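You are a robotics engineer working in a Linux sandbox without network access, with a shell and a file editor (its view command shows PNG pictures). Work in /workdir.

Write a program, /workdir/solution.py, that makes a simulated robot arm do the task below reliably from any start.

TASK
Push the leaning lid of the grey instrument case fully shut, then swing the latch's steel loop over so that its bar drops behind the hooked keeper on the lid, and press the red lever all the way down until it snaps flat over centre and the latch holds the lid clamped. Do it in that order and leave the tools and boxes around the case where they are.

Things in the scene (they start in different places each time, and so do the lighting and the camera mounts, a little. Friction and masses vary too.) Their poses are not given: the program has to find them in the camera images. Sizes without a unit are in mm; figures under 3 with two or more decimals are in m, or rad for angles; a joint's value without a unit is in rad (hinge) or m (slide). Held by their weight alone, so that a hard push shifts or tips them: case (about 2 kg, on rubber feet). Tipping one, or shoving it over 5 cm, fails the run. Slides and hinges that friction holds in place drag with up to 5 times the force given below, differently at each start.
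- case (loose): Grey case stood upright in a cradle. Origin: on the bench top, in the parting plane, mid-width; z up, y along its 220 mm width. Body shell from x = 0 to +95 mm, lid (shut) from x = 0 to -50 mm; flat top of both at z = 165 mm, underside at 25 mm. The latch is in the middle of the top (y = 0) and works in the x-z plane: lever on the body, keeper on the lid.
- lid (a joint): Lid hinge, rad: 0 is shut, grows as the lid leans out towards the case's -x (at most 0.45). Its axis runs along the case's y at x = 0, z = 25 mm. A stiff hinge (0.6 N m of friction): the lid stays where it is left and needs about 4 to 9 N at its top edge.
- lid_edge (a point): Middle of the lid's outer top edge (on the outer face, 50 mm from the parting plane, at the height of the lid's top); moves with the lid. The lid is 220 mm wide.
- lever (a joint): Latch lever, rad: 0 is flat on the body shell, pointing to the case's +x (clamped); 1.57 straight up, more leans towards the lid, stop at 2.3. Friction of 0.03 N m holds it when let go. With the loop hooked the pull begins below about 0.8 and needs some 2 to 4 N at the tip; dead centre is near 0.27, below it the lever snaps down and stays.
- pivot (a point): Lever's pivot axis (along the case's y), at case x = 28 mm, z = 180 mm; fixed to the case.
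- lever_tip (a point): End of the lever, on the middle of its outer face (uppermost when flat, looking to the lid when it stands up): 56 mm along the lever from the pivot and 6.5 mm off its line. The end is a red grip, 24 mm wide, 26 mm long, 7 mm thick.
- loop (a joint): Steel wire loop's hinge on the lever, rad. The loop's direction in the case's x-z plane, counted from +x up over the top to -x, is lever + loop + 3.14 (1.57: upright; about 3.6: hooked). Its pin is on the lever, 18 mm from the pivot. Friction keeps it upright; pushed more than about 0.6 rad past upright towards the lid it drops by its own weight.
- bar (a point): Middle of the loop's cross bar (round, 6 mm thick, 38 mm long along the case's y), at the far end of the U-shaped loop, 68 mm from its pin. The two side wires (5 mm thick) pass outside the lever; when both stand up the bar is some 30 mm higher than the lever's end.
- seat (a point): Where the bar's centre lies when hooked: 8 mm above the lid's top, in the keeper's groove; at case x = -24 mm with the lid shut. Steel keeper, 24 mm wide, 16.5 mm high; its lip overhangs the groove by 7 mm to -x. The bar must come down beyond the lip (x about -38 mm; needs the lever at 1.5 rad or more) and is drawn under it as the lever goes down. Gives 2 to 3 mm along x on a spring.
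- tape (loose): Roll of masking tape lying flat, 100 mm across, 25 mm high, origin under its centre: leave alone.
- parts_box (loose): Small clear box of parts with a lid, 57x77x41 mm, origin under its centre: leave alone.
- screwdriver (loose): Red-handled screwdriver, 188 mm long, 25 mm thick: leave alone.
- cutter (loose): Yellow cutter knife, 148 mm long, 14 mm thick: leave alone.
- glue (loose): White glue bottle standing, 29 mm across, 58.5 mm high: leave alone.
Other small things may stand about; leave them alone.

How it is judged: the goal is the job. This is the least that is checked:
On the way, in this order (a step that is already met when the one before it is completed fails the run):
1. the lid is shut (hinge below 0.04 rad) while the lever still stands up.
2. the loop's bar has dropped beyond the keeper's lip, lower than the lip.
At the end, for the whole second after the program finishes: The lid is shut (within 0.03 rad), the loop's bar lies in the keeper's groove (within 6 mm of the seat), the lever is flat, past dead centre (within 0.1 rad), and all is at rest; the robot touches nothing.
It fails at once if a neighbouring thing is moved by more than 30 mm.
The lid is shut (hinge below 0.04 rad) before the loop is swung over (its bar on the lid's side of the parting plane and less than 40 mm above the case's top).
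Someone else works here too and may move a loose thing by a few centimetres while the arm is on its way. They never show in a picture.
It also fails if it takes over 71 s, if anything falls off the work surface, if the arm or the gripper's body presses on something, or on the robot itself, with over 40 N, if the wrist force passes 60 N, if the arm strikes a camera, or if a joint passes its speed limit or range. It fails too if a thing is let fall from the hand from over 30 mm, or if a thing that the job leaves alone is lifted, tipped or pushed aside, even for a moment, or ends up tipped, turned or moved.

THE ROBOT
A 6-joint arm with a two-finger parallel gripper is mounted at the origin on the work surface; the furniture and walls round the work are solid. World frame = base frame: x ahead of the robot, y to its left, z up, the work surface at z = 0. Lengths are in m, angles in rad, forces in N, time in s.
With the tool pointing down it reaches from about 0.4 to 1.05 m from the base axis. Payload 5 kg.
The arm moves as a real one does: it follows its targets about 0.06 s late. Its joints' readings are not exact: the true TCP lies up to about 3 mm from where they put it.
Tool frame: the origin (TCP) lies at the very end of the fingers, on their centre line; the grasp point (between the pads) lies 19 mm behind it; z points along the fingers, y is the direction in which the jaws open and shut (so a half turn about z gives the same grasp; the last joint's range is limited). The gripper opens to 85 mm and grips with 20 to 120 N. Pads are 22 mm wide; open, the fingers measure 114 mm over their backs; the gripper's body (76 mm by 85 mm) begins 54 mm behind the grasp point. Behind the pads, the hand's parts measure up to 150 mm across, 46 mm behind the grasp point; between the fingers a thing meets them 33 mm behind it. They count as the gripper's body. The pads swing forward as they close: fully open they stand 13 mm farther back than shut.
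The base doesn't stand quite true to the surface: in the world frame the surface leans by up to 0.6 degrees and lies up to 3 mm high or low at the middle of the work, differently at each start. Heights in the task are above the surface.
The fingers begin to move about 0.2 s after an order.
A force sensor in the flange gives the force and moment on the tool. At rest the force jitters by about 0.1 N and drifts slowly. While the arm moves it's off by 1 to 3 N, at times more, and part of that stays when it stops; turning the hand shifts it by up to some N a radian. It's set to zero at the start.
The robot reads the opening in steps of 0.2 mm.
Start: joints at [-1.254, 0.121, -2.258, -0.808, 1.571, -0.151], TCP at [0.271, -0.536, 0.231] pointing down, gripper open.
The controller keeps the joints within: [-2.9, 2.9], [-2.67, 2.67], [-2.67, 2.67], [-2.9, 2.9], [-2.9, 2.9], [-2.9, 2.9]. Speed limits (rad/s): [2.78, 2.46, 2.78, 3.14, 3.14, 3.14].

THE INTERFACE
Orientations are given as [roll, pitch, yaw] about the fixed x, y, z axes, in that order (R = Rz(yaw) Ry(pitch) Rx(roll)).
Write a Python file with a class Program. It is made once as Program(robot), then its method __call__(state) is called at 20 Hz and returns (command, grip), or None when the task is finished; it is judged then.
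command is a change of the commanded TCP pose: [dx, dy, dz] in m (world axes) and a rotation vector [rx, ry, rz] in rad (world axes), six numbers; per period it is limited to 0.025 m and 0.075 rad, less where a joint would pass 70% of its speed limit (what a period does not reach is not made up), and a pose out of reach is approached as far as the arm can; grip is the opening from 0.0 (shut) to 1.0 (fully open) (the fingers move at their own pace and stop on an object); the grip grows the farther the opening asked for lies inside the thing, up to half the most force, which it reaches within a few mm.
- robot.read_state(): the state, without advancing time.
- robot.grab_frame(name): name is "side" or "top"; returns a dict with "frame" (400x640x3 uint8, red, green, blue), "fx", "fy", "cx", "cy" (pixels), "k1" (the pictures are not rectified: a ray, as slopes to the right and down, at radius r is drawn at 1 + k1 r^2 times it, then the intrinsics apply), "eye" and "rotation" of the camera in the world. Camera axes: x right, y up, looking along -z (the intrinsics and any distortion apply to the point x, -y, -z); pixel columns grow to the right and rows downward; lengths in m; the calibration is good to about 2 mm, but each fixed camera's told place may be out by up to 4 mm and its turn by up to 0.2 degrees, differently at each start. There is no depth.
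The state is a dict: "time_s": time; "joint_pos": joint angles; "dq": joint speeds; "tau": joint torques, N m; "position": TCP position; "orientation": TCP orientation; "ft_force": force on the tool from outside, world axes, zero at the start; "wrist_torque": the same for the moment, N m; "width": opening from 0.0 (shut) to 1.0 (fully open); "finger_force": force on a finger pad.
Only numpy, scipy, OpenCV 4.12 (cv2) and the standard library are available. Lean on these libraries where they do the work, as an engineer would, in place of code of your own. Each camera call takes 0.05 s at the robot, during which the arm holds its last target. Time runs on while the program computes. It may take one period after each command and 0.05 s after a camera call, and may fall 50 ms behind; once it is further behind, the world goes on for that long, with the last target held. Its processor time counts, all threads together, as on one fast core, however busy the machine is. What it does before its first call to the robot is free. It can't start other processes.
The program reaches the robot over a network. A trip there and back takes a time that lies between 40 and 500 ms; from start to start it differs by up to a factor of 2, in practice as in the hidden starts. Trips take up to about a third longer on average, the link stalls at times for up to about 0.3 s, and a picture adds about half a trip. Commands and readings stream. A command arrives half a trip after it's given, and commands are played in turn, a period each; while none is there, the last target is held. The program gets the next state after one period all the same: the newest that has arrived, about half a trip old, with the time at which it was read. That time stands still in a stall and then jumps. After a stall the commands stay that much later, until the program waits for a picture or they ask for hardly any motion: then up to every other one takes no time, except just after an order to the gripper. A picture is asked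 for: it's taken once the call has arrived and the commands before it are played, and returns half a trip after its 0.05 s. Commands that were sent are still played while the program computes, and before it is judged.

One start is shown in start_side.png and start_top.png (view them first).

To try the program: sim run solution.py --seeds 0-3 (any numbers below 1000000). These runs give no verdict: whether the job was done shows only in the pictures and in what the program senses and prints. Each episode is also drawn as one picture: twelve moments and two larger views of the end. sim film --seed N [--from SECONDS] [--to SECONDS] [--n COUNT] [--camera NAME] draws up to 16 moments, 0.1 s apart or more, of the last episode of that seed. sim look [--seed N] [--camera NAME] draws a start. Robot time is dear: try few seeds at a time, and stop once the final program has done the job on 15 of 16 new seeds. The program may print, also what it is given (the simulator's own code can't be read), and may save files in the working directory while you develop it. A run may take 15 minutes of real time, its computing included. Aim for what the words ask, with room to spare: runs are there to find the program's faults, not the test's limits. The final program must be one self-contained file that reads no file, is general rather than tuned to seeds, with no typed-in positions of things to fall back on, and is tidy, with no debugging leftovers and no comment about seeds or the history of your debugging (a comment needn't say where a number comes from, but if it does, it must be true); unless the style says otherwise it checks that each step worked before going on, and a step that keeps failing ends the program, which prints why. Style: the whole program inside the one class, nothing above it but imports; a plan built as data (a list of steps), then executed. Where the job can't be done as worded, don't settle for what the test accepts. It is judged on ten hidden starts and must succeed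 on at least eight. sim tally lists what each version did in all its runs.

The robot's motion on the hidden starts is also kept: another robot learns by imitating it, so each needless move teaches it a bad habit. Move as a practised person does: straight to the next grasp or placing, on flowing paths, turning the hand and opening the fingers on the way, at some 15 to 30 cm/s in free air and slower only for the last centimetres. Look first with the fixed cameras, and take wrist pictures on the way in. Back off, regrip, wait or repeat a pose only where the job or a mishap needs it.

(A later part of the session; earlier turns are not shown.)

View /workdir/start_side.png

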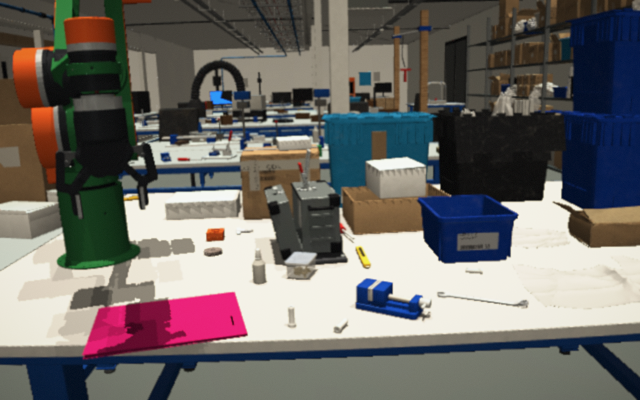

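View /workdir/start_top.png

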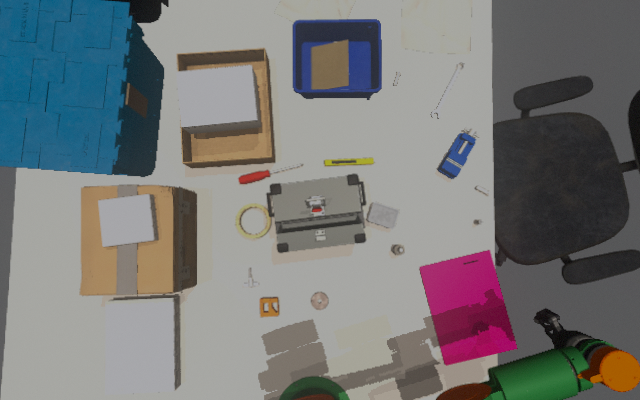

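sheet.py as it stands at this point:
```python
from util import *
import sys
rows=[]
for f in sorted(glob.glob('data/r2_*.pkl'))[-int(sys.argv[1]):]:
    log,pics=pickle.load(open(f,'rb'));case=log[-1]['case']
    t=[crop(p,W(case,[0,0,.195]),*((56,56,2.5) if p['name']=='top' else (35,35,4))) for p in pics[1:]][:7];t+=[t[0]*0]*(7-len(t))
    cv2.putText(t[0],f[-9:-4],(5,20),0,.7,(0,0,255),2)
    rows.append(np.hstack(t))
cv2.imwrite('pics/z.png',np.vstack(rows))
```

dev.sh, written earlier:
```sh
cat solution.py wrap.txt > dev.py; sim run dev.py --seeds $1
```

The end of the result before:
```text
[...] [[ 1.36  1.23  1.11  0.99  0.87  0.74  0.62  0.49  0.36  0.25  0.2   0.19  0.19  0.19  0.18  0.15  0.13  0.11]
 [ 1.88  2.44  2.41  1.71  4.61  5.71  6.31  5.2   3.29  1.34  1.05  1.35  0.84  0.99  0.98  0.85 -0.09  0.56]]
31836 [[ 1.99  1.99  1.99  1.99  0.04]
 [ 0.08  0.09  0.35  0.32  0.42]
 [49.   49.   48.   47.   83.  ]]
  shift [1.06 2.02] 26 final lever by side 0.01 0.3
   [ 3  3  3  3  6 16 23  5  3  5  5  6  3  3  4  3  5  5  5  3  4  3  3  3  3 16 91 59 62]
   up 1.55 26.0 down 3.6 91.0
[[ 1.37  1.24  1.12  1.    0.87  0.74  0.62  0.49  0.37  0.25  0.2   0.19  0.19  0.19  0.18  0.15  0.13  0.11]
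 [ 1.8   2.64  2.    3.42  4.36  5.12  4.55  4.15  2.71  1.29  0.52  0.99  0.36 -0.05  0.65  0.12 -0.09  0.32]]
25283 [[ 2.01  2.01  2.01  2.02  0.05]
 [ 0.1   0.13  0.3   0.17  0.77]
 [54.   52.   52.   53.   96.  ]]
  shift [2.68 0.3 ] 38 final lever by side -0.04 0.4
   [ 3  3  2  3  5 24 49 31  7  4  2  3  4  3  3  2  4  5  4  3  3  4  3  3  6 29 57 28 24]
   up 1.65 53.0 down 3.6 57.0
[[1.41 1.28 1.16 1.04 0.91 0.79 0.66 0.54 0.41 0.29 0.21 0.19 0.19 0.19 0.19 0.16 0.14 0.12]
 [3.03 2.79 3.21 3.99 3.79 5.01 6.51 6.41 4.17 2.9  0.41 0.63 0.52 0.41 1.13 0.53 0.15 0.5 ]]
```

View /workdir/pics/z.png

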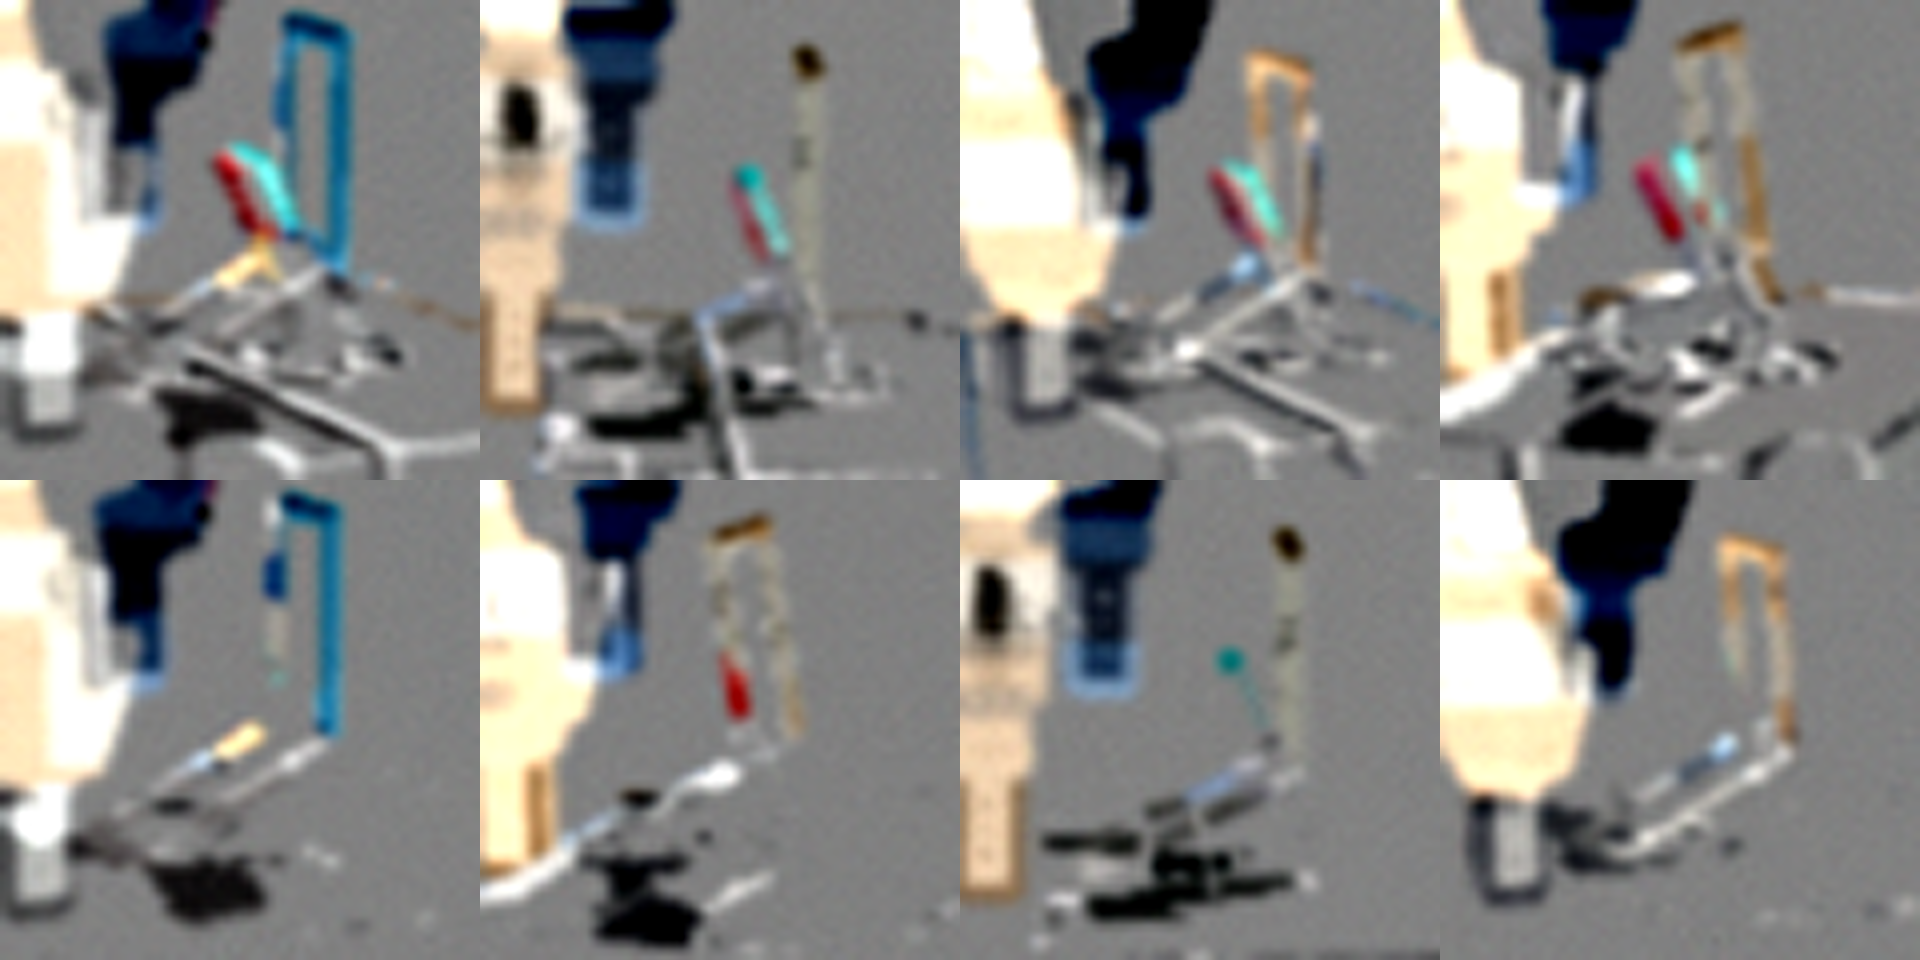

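```bash
cd /workdir; cat > solution.py <<'E'
import itertools

import cv2
import numpy as np
from scipy.interpolate import CubicSpline
from scipy.ndimage import map_coordinates
from scipy.optimize import minimize
from scipy.signal import convolve
from scipy.spatial.transform import Rotation


class Program:
    """Shuts the case's lid, swings the loop over and presses the lever, all with the shut fingers.

    Points on the case are (x, z) in mm in the plane of the latch. A hand pose is the TCP in the
    world (m), the hand's yaw, and its tilt, which leans the wrist towards the case's +x.
    """

    DT = 0.05
    TRIES = 3
    ACCEL = 0.8  # m/s^2
    # Two pulses half a period apart cancel the arm's ringing at about 1.8 Hz.
    SHAPER = np.array([0.32, 0.32, 0, 0, 0, 0.09, 0.18, 0.09])

    # The arm, in m. FOLD is the nearest joint 4 may come to the shoulder within joint 3's range.
    SHOULDER_HEIGHT, SIDE_OFFSET, WRIST_LINK, HAND_LENGTH, FOLD = 0.349, 0.090, 0.2575, 0.2315, 0.212
    HALF_PAD = 11.0

    # The case, in mm.
    HINGE = np.array([0.0, 25.0])
    LID_EDGE = np.array([-50.0, 165.0])
    PIVOT = np.array([28.0, 180.0])
    PIN = (18.0, 0.0)  # on the lever
    GRIP = (43.0, 3.0)  # middle of the red grip, on the lever
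    BODY_CAP_X, LID_CAP_X, CAP_Y, CAP_Z = (70.0, 96.0), (-50.5, -28.0), (85.0, 112.0), 167.0
    HEEL_X = 110.0  # the rear edge that the case would tip about
    TIPPING_MOMENT = 1000.0  # N mm allowed about that edge

    LID_RUN_UP = 0.11  # rad short of the lid at which the push begins
    LID_OVERTRAVEL = 3.0  # mm
    LID_SHUT = 0.02  # rad

    # Fingertip paths: x, z (mm) and speed (m/s).
    OVER_THE_LOOP = [(-70, 162, 0.10), (-70, 190, 0.20), (-56, 240, 0.25), (-22, 277, 0.25), (24, 287, 0.25),
                     (56, 277, 0.18), (63, 261, 0.12), (46, 252, 0.12), (10, 251, 0.10), (-18, 243, 0.10),
                     (-33, 230, 0.10)]
    LOOP_DOWN = [(-44, 208, 0.06), (-47, 188, 0.03), (-44, 200, 0.06)]
    BEFORE_THE_LEVER = [(-35, 215, 0.10)]
    ALONG_THE_LEVER = [(-10, 215, 0.07), (12, 219, 0.06), (30, 221, 0.06), (42, 218, 0.06), (52, 212, 0.06),
                       (59, 204, 0.05), (62, 196, 0.025), (63, 191, 0.012), (63, 176, 0.012)]
    AWAY = [(60, 205, 0.15), (25, 235, 0.25), (-80, 255, 0.25)]

    def __init__(self, robot):
        cv2.setNumThreads(1)
        self.robot = robot
        self.state = self.target = self.zero = None
        self.case = self.lid = self.lever = None  # (x, y, yaw) and two angles, as last seen
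        self.bias = 0.0  # mm along the case's x from where it is seen to where the fingers feel it
        self.loop_up = self.side_shift = None
        self.snapped = False
        plan = [
            # name, motion, check (returns what is wrong, or None)
            ("find the case", self.keep_still, self.see_case),
            ("reach the lid", self.approach, self.see_case),
            ("shut the lid", self.push_lid, self.check_lid),
            ("hook the loop", self.swing_loop, self.check_loop),
            ("press the lever", self.press_lever, self.check_latch),
        ]
        self.commands = self.execute(plan)

    def __call__(self, state):
        self.state = state
        command = next(self.commands, None)
        return None if command is None else (command, 0.0)

    def execute(self, plan):
        self.target = np.r_[self.state["position"], self.state["orientation"][2], 0.0]
        for name, motion, check in plan:
            for attempt in range(self.TRIES):
                yield from motion(again=attempt > 0)
                fault = check()
                if fault is None:
                    break
                print(f"{name}: {fault}")
            else:
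                print(f"Stopped: could not {name} in {self.TRIES} tries ({fault}).")
                return
        print("The lid is shut and latched.")

    # ---------------------------------------------------------------- motions

    def keep_still(self, again):
        if again:
            yield np.zeros(6)

    def approach(self, again):
        """Swings round the base to a spot that is clear even if the case is moved meanwhile."""
        if again:
            yield np.zeros(6)
            return
        start, end = self.target, self.hover_pose()
        share = np.linspace(0.2, 1, 5)
        way = start + share[:, None] * (end - start)
        radius = np.interp(share, [0, 1], [np.hypot(*start[:2]), np.hypot(*end[:2])])
        way[:, :2] *= (radius / np.hypot(way[:, 0], way[:, 1]))[:, None]
        way[:, 2] = start[2] + share ** 4 * (end[2] - start[2])
        yield from self.follow(way, 0.3)

    def push_lid(self, again):
        """Follows the arc of the lid's edge, bearing down on it enough that the case does not tip."""
        angle = self.lid + self.LID_RUN_UP
        way, hover = [self.lid_push_pose(angle)], self.hover_pose()
        x, _, z = self.to_case(self.target[:3])
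        if z > self.lid_edge(self.lid)[1] - 6 and x > self.to_case(hover[:3])[0] + 6:
            way.insert(0, hover)
        self.tare()
        if not (yield from self.follow(way, 0.15, limit=12)):
            return
        self.tare()
        end, speed, lift, touched = -0.05, 0.0, 0.0, False
        while angle > end:
            push, _, down = self.force() * (-1, 1, 1)
            reached = self.to_case(self.state["position"])[0]
            if not touched and push > 3:
                touched = True
                self.bias = np.clip(reached - self.to_case(self.lid_push_pose(self.lid)[:3])[0], -9, 9)
                end = -(self.bias + self.LID_OVERTRAVEL) / (self.LID_EDGE - self.HINGE)[1]
            if np.hypot(push, down) > (25 if angle - end < 0.04 else 35):
                break
            if touched:
                x, z = self.lid_edge(angle)
                wanted = np.clip((push * z - self.TIPPING_MOMENT) / (self.HEEL_X - x), 0, 0.6 * push)
                lift += 0.0004 * (down - wanted) * self.DT
            lead = self.to_case(self.target[:3])[0] - reached  # grows when the readings are late
            speed = max(0.0, min(speed + 0.05, 0.25, 0.05 + 4 * (angle - end), 0.05 * (14 - lead)))
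            angle -= speed * self.DT
            yield self.step_to(self.lid_push_pose(angle) + (0, 0, lift, 0, 0))
        for _ in range(2):
            yield np.zeros(6)

    def swing_loop(self, again):
        """Goes over the bar and draws it towards the lid until it drops; a second time, presses it down too."""
        path = self.OVER_THE_LOOP + self.BEFORE_THE_LEVER
        if again:
            self.see_case()
            path = self.OVER_THE_LOOP[2:] + self.LOOP_DOWN + self.BEFORE_THE_LEVER
        yield from self.follow(*self.on_case(path))

    def press_lever(self, again):
        """Pushes the lever over, feels it snap, presses it on to its stop and withdraws."""
        if again:
            yield from self.follow(*self.on_case(self.BEFORE_THE_LEVER))
        self.tare()
        pull, least = [], np.inf
        for target in self.trajectory(*self.on_case(self.ALONG_THE_LEVER)):
            creeping = target[2] < 0.192
            while creeping and self.state["position"][2] - target[2] > 0.004 and self.force()[2] < least + 4:
                yield np.zeros(6)
            force, height = self.force(), self.state["position"][2]
            if 0.205 < height < 0.216 and self.to_case(self.state["position"])[0] > self.PIVOT[0]:
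                pull.append(np.hypot(force[0], force[2]))
            elif creeping:
                least = min(least, force[2])
            if force[2] > least + 4 or np.linalg.norm(force) > 20:
                break
            yield self.step_to(target)
        self.snapped |= bool(pull) and np.median(pull) > least + 2
        yield from self.follow(*self.on_case(self.AWAY))

    # ---------------------------------------------------------------- checks

    def check_lid(self):
        fault = self.see_case()
        if fault:
            return fault
        if self.lid > self.LID_SHUT:
            return f"the lid is still {self.lid:.3f} rad open"
        if self.lever is None or self.lever < 1.5:
            return "the lever is not seen standing up"
        self.loop_up = self.robot.grab_frame("side")["frame"]
        return None

    def check_loop(self):
        """Looks for the loop's two wires in what has changed since the loop stood up."""
        camera = self.robot.grab_frame("side")
        lever = self.lever or 2.0
        expected = self.project(camera, self.grip_points([lever]))
        found = self.find_grip(camera, expected, 10)
        if found is None:
            return "the red lever is not where it was"
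        self.side_shift = found[0] - expected[0]
        angles = np.arange(1.1, 3.8, 0.05)
        pin = self.PIVOT + self.turn(self.PIN, lever)
        wire = np.array([pin + self.turn(np.c_[np.linspace(26, 62, 12), np.zeros(12)], a) for a in angles])
        wires = np.array([np.insert(wire, 1, y, axis=-1) for y in (-17, 17)])
        change = cv2.absdiff(camera["frame"], self.loop_up).sum(axis=2, dtype=float)
        seen = self.sample(change, self.project(camera, self.to_world(wires, self.case)) + self.side_shift)
        if seen.mean(axis=(0, 2))[angles < 2].max() < 10:
            return "the loop still stands up"
        score = np.median(seen, axis=2).min(axis=0)
        angle = angles[np.argmax(score * (angles > 2.8))]
        return None if angle > 3.4 else f"the loop has stopped at {angle:.2f} rad"

    def check_latch(self):
        fault = self.see_case()
        if fault:
            return fault
        camera = self.robot.grab_frame("side")
        angles = np.arange(-0.3, 2.3, 0.01)
        found = self.find_grip(camera, self.project(camera, self.grip_points(angles)) + self.side_shift, 6)
        if found is None or angles[found[1]] > 0.12:
            return "the lever is not flat"
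        if self.lid > self.LID_SHUT:
            return f"the lid is {self.lid:.3f} rad open"
        return None if self.snapped else "the lever did not snap, so the loop has missed the keeper"

    # ---------------------------------------------------------------- vision

    def see_case(self):
        """Fits the case's pose and the lid's angle to the four black corner caps in the top view."""
        camera = self.robot.grab_frame("top")
        shade = np.log(cv2.cvtColor(camera["frame"], cv2.COLOR_RGB2GRAY).astype(np.float32) + 10)
        fits = self.guess_cases(camera, shade)
        if not len(fits):
            return "the case is not in view"
        shade = cv2.GaussianBlur(shade, (0, 0), 0.7)
        body, lid = self.cap_probes(self.BODY_CAP_X), self.cap_probes(self.LID_CAP_X)

        def contrast(candidates):
            points = []
            for candidate in candidates:
                leaning = lid.copy()
                leaning[..., ::2] = self.HINGE + self.turn(lid[..., ::2] - self.HINGE, candidate[3])
                points.append(self.to_world(np.concatenate([body, leaning], axis=1), candidate))
            seen = self.sample(shade, self.project(camera, np.array(points)))
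            return np.tanh((seen[:, 0] - seen[:, 1]) / 0.8).mean(axis=-1)

        fits = fits[np.argsort(-contrast(fits)[:, :2].sum(axis=1))[:8]]
        fits = [np.r_[fit[:3], angle] for fit, angle in itertools.product(fits, np.arange(0, 0.46, 0.03))]
        fit = fits[contrast(fits).sum(axis=1).argmax()]
        caps = np.ones(4, bool)
        for _ in range(2):  # the second time without any cap that the arm hides
            simplex = np.vstack([fit, fit + np.diag([0.003, 0.003, 0.02, 0.03])])
            fit = minimize(lambda f: -contrast([f])[0, caps].sum(), fit, method="Nelder-Mead",
                           options=dict(initial_simplex=simplex, xatol=3e-4, fatol=1e-3)).x
            scores = contrast([fit])[0]
            caps = scores > max(0.35, 0.65 * scores.max())
            if caps.all():
                break
        if caps.sum() < 3:
            return "the case's corner caps are not in view"
        self.case, self.lid = fit[:3], fit[3]
        angles = np.arange(0, 2.31, 0.01)
        found = self.find_grip(camera, self.project(camera, self.grip_points(angles)), 4)
        self.lever = None if found is None else angles[found[1]]
        return None

    def guess_cases(self, camera, shade):
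        """One (x, y, yaw, lid) for each pair of dark spots that could be the body's caps."""
        dark = cv2.blur(shade, (19, 19)) - cv2.blur(shade, (7, 7))
        rows, cols = np.nonzero((dark == cv2.dilate(dark, np.ones((7, 7)))) & (dark > 0.2))
        if not len(rows):
            return []
        spots = self.unproject(camera, np.c_[cols, rows], self.CAP_Z * 1e-3)[:, :2]
        spots = spots[np.abs(np.linalg.norm(spots, axis=1) - 0.75) < 0.35]  # within the arm's reach
        span = spots[:, None] - spots
        yaw = np.arctan2(-span[..., 0], span[..., 1])
        paired = (np.abs(np.linalg.norm(span, axis=-1) - sum(self.CAP_Y) * 1e-3) < 0.012) & (np.abs(yaw) < 1.1)
        back = (np.mean(self.BODY_CAP_X) * 1e-3, 0)
        return np.array([np.r_[(spots[i] + spots[j]) / 2 - self.turn(back, yaw[i, j]), yaw[i, j], 0]
                         for i, j in np.argwhere(paired)])

    def cap_probes(self, cap_x):
        """Points just outside and just inside the outlines of a left and a right cap."""
        (x0, x1), (y0, y1), z = cap_x, self.CAP_Y, self.CAP_Z
        xs, ys = (a + np.linspace(0.2, 0.8, 5) * (b - a) for a, b in (cap_x, self.CAP_Y))
        rims = np.array([[(x, y, z) for x in xs for y in (y0 - gap, y1 + gap)] +
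                         [(x, y, z) for x in (x0 - gap, x1 + gap) for y in ys] for gap in (3, -3)])
        return np.stack([rims, rims * (1, -1, 1)], axis=1)

    @staticmethod
    def find_grip(camera, expected, tolerance):
        """The red blob nearest to any expected pixel: its centre and that pixel's index, or None."""
        red, green, blue = cv2.split(camera["frame"].astype(np.float32))
        mask = (red > 1.9 * np.maximum(green, blue)) & (red > 45) & (green < 1.5 * blue + 12)
        _, _, stats, centres = cv2.connectedComponentsWithStats(mask.astype(np.uint8))
        centres = centres[1:][stats[1:, cv2.CC_STAT_AREA] >= 6]
        distance = np.linalg.norm(centres[:, None] - expected, axis=2)
        if not len(centres) or distance.min() > tolerance:
            return None
        blob, index = np.unravel_index(distance.argmin(), distance.shape)
        return centres[blob], index

    @staticmethod
    def sample(image, pixels):
        return map_coordinates(image, [pixels[..., 1], pixels[..., 0]], order=1, mode="nearest")

    @staticmethod
    def project(camera, points):
        local = (points - camera["eye"]) @ Rotation.from_euler("xyz", camera["rotation"]).as_matrix()
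        slope = local[..., :2] * (1, -1) / -local[..., 2:]
        slope *= 1 + camera["k1"] * (slope ** 2).sum(axis=-1, keepdims=True)
        return slope * (camera["fx"], camera["fy"]) + (camera["cx"], camera["cy"])

    @staticmethod
    def unproject(camera, pixels, height):
        matrix = np.array([[camera["fx"], 0, camera["cx"]], [0, camera["fy"], camera["cy"]], [0, 0, 1]])
        slope = cv2.undistortPoints(pixels.astype(float)[:, None], matrix, np.array([camera["k1"], 0, 0, 0]))[:, 0]
        rays = Rotation.from_euler("xyz", camera["rotation"]).apply(np.c_[slope * (1, -1), -np.ones(len(slope))])
        return camera["eye"] + rays * (height - camera["eye"][2]) / rays[:, 2:]

    # ---------------------------------------------------------------- geometry

    @staticmethod
    def turn(points, angle):
        c, s = np.cos(angle), np.sin(angle)
        return np.asarray(points) @ np.array([[c, s], [-s, c]])

    def to_world(self, points, case):
        points = np.asarray(points) * 1e-3
        return np.concatenate([self.turn(points[..., :2], case[2]) + case[:2], points[..., 2:]], axis=-1)

    def to_case(self, point):
        return np.r_[self.turn(point[:2] - self.case[:2], -self.case[2]), point[2]] * 1e3

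    def lid_edge(self, angle):
        return self.HINGE + self.turn(self.LID_EDGE - self.HINGE, angle)

    def grip_points(self, angles):
        points = [self.PIVOT + self.turn(self.GRIP, angle) for angle in angles]
        return self.to_world(np.insert(points, 1, 0, axis=1), self.case)

    def pose(self, x, z, tilt=0.0):
        return np.r_[self.to_world((x, 0, z), self.case), self.case[2], tilt]

    def on_case(self, path):
        """Hand poses and speeds for a fingertip path."""
        poses = [self.pose(x + self.bias, z) for x, z, _ in path]
        return [pose + (0, 0, 0, 0, self.reach_tilt(pose)) for pose in poses], [speed for _, _, speed in path]

    def lid_push_pose(self, angle):
        """The pose in which the side of the pads, 13 mm from their end, lies against the lid's edge."""
        edge, contact = self.lid_edge(angle), np.array([self.HALF_PAD, 13.0])
        tilt = self.reach_tilt(self.pose(*(edge - contact)))
        return self.pose(*(edge - self.turn(contact, -tilt)), tilt)

    def hover_pose(self):
        pose = self.lid_push_pose(self.lid + self.LID_RUN_UP)
        pose[2] = max(self.lid_edge(self.lid)[1] + 30, 184) * 1e-3
        return pose

    def reach_tilt(self, pose):
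        """The least tilt with which the arm can fold up enough to reach this pose."""
        tilt = np.arange(0, 0.7, 0.002)
        x, y = pose[:2, None] + self.HAND_LENGTH * np.outer([np.cos(pose[3]), np.sin(pose[3])], np.sin(tilt))
        z = pose[2] + self.HAND_LENGTH * np.cos(tilt)
        out = np.sqrt(x ** 2 + y ** 2 - self.SIDE_OFFSET ** 2)
        azimuth = np.arctan2(y, x) - np.arctan2(self.SIDE_OFFSET, out)
        pitch = np.arctan(np.tan(tilt) * np.cos(pose[3] - azimuth))
        fold = np.hypot(out - self.WRIST_LINK * np.cos(pitch), z + self.WRIST_LINK * np.sin(pitch) - self.SHOULDER_HEIGHT)
        return tilt[np.argmax(np.minimum(fold, self.FOLD))]

    # ---------------------------------------------------------------- moving and feeling

    def tare(self):
        self.zero = self.robot.read_state()["ft_force"].copy()

    def force(self):
        """Force on the hand since the last tare, in the case's axes."""
        force = self.robot.read_state()["ft_force"] - self.zero
        return np.r_[self.turn(force[:2], -self.case[2]), force[2]]

    def step_to(self, target):
        old, new = (Rotation.from_euler("yz", [pose[4], pose[3]]) for pose in (self.target, target))
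        command = np.r_[target[:3] - self.target[:3], (new * old.inv()).as_rotvec()]
        self.target = target
        return command

    def trajectory(self, way, speeds):
        """One pose per period along a spline from the present target through the poses, from rest to rest."""
        way = np.vstack([self.target, way])
        chords = np.linalg.norm(np.diff(way * (1, 1, 1, 0.1, 0.1), axis=0), axis=1)
        knots = np.r_[0, np.cumsum(chords + 1e-5)]
        curve = CubicSpline(knots, way, bc_type="natural")
        s, ds = np.linspace(0, knots[-1], 200, retstep=True)
        bend = np.linalg.norm(curve(s, 2)[:, :3], axis=1) + 1e-6
        allowed = np.minimum(np.interp(s, knots[1:], np.broadcast_to(speeds, len(chords))) ** 2, self.ACCEL / bend)
        allowed[[0, -1]] = 0
        speed = np.sqrt((allowed + 2 * self.ACCEL * np.abs(s[:, None] - s)).min(axis=1))
        times = np.r_[0, np.cumsum(2 * ds / (speed[1:] + speed[:-1]))]
        ticks = np.arange(2 - len(self.SHAPER), times[-1] / self.DT + len(self.SHAPER)) * self.DT
        return convolve(curve(np.interp(ticks, times, s)), self.SHAPER[:, None], mode="valid")

    def follow(self, way, speeds, limit=None):
        """Moves through the poses; returns False if a force over the limit cut the move short."""
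        for target in self.trajectory(way, speeds):
            if limit and np.linalg.norm(self.force()) > limit:
                return False
            yield self.step_to(target)
        return True
E
cat > wrap.txt <<'E'

import pickle, time, sys
Base = Program
class Spy:
    def __init__(s, r, o): s.r, s.o = r, o
    def read_state(s): return s.r.read_state()
    def grab_frame(s, n):
        c = s.r.grab_frame(n); s.o.pics.append(dict(c, name=n, tag=s.o.tag, state=s.r.read_state(), i=len(s.o.log))); return c
class Program(Base):
    def __init__(s, robot):
        s.log, s.pics, s.tag = [], [], 'start'
        for n in ('approach','push_lid','swing_loop','press_lever'):
            def w(*a, f=getattr(s, n), n=n, **k):
                s.tag = n; i = len(s.log)
                yield from f(*a, **k)
                F=[np.linalg.norm(l['ft_force']-s.zero) for l in s.log[i:]] if s.zero is not None else [0]
                print('  %s t=%.1f Fmax=%.0f q3=%.3f bias=%.1f'%(n,s.state['time_s'],max(F),min(l['joint_pos'][2] for l in s.log[i:]),s.bias))
            setattr(s, n, w)
        super().__init__(Spy(robot, s))
    def see_case(s):
        r = super().see_case(); print('  see', np.round(s.case,4), 'lid %.3f'%s.lid, 'lever', s.lever and round(s.lever,2)); return r
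    def __call__(s, st):
        c = super().__call__(st)
        s.log.append(dict(st, cmd=s.target[:3].copy(), tilt=s.target[4], tag=s.tag, case=np.array(s.case), lid=s.lid, zero=np.zeros(3) if s.zero is None else s.zero, bias=s.bias))
        if c is None:
            f = 'data/r2_%d.pkl' % time.time_ns(); print(f)
            pickle.dump((s.log, s.pics), open(f, 'wb'))
        return c
E
bash dev.sh 4-9 | tee out.txt; python3 sheet.py 6
```

View /workdir/pics/z.png

```text
seed 4: ran (15.29 s)
  peaks (forces smoothed over 0.04 s; joint_speed as a share of its limit): {'wrist_N': 34.59, 'joint_speed': 0.28}
  printed:
      see [ 0.5489 -0.0287  0.3925] lid 0.253 lever 2.07
      approach t=2.7 Fmax=0 q3=-2.588 bias=0.0
      see [ 0.5489 -0.0287  0.3924] lid 0.252 lever 2.07
      push_lid t=6.0 Fmax=19 q3=-2.626 bias=2.1
      see [ 0.55   -0.0282  0.3916] lid -0.004 lever 2.05
      swing_loop t=9.3 Fmax=26 q3=-2.577 bias=2.1
      press_lever t=13.7 Fmax=37 q3=-2.510 bias=2.1
      see [ 0.5492 -0.0287  0.3917] lid -0.005 lever 0.01
    The lid is shut and latched.
    data/r2_1799214255136132895.pkl
seed 5: ran (17.92 s)
  peaks (forces smoothed over 0.04 s; joint_speed as a share of its limit): {'wrist_N': 34.21, 'joint_speed': 0.32}
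  printed:
      see [0.5358 0.0034 0.0008] lid 0.331 lever 1.89
      approach t=2.9 Fmax=0 q3=-2.569 bias=0.0
      see [0.5358 0.0035 0.0009] lid 0.331 lever 1.88
      push_lid t=5.4 Fmax=37 q3=-2.629 bias=0.2
      see [5.357e-01 3.500e-03 2.000e-04] lid 0.163 lever 1.87
    shut the lid: the lid is still 0.163 rad open
      push_lid t=5.9 Fmax=9 q3=-2.627 bias=0.2
      see [5.358e-01 3.500e-03 5.000e-04] lid 0.163 lever 1.88
    shut the lid: the lid is still 0.163 rad open
      push_lid t=8.2 Fmax=21 q3=-2.627 bias=-1.2
      see [0.5362 0.0034 0.001 ] lid -0.005 lever 1.88
      swing_loop t=11.5 Fmax=20 q3=-2.624 bias=-1.2
      press_lever t=16.2 Fmax=36 q3=-2.567 bias=-1.2
      see [5.357e-01 3.400e-03 3.000e-04] lid -0.009 lever 0.03
    The lid is shut and latched.
    data/r2_1799214258143889357.pkl
seed 6: ran (15.48 s)
  peaks (forces smoothed over 0.04 s; joint_speed as a share of its limit): {'wrist_N': 43.94, 'joint_speed': 0.3}
  printed:
      see [0.5507 0.0577 0.3364] lid 0.217 lever 1.79
      approach t=3.0 Fmax=0 q3=-2.587 bias=0.0
      see [0.5507 0.0577 0.3362] lid 0.218 lever 1.8
      push_lid t=5.9 Fmax=34 q3=-2.626 bias=-1.1
      see [0.5522 0.0579 0.3359] lid 0.005 lever 1.78
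      swing_loop t=9.2 Fmax=44 q3=-2.587 bias=-1.1
      press_lever t=13.7 Fmax=38 q3=-2.521 bias=-1.1
      see [0.5514 0.0576 0.3358] lid 0.007 lever 0.07
    The lid is shut and latched.
    data/r2_1799214255215915722.pkl
seed 7: ran (15.57 s)
  peaks (forces smoothed over 0.04 s; joint_speed as a share of its limit): {'wrist_N': 36.27, 'joint_speed': 0.27}
  printed:
      see [ 0.5746 -0.0364 -0.438 ] lid 0.219 lever 1.87
      approach t=2.9 Fmax=0 q3=-2.591 bias=0.0
      see [ 0.5746 -0.0364 -0.4381] lid 0.218 lever 1.87
      push_lid t=5.7 Fmax=26 q3=-2.616 bias=-2.9
      see [ 0.5763 -0.0373 -0.4386] lid 0.003 lever 1.87
      swing_loop t=8.9 Fmax=27 q3=-2.526 bias=-2.9
      press_lever t=13.9 Fmax=40 q3=-2.467 bias=-2.9
      see [ 0.5753 -0.0369 -0.4378] lid -0.001 lever 0.04
    The lid is shut and latched.
    data/r2_1799214256314677148.pkl
seed 8: ran (15.23 s)
  peaks (forces smoothed over 0.04 s; joint_speed as a share of its limit): {'wrist_N': 33.77, 'joint_speed': 0.29}
  printed:
      see [0.5596 0.0569 0.2577] lid 0.145 lever 1.81
      approach t=3.0 Fmax=0 q3=-2.594 bias=0.0
      see [0.5597 0.0569 0.2578] lid 0.145 lever 1.81
      push_lid t=5.6 Fmax=15 q3=-2.625 bias=-0.1
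      see [0.562  0.0571 0.2584] lid 0.009 lever 1.77
      swing_loop t=8.9 Fmax=33 q3=-2.561 bias=-0.1
      press_lever t=13.6 Fmax=34 q3=-2.500 bias=-0.1
      see [0.5596 0.0567 0.2574] lid 0.005 lever 0.05
    The lid is shut and latched.
    data/r2_1799214272401302624.pkl
seed 9: ran (15.53 s, 0.06 s of it while the program computed)
  peaks (forces smoothed over 0.04 s; joint_speed as a share of its limit): {'wrist_N': 31.08, 'joint_speed': 0.25}
  printed:
      see [ 0.6066 -0.0728  0.2474] lid 0.324 lever 2.11
      approach t=2.7 Fmax=0 q3=-2.531 bias=0.0
      see [ 0.6066 -0.0729  0.2471] lid 0.324 lever 2.11
      push_lid t=5.9 Fmax=12 q3=-2.556 bias=-6.3
      see [ 0.6094 -0.0724  0.2514] lid 0.009 lever 2.06
      swing_loop t=9.2 Fmax=10 q3=-2.442 bias=-6.3
      press_lever t=13.9 Fmax=33 q3=-2.392 bias=-6.3
      see [ 0.6067 -0.0727  0.2514] lid 0.008 lever 0.08
    The lid is shut and latched.
    data/r2_1799214272984654782.pkl
seed 4 drawn, picture: /workdir/pics/film_23_4.png
seed 5 drawn, picture: /workdir/pics/film_23_5.png
seed 6 drawn, picture: /workdir/pics/film_23_6.png
seed 7 drawn, picture: /workdir/pics/film_23_7.png
seed 8 drawn, picture: /workdir/pics/film_23_8.png
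seed 9 drawn, picture: /workdir/pics/film_23_9.png
6 run
```

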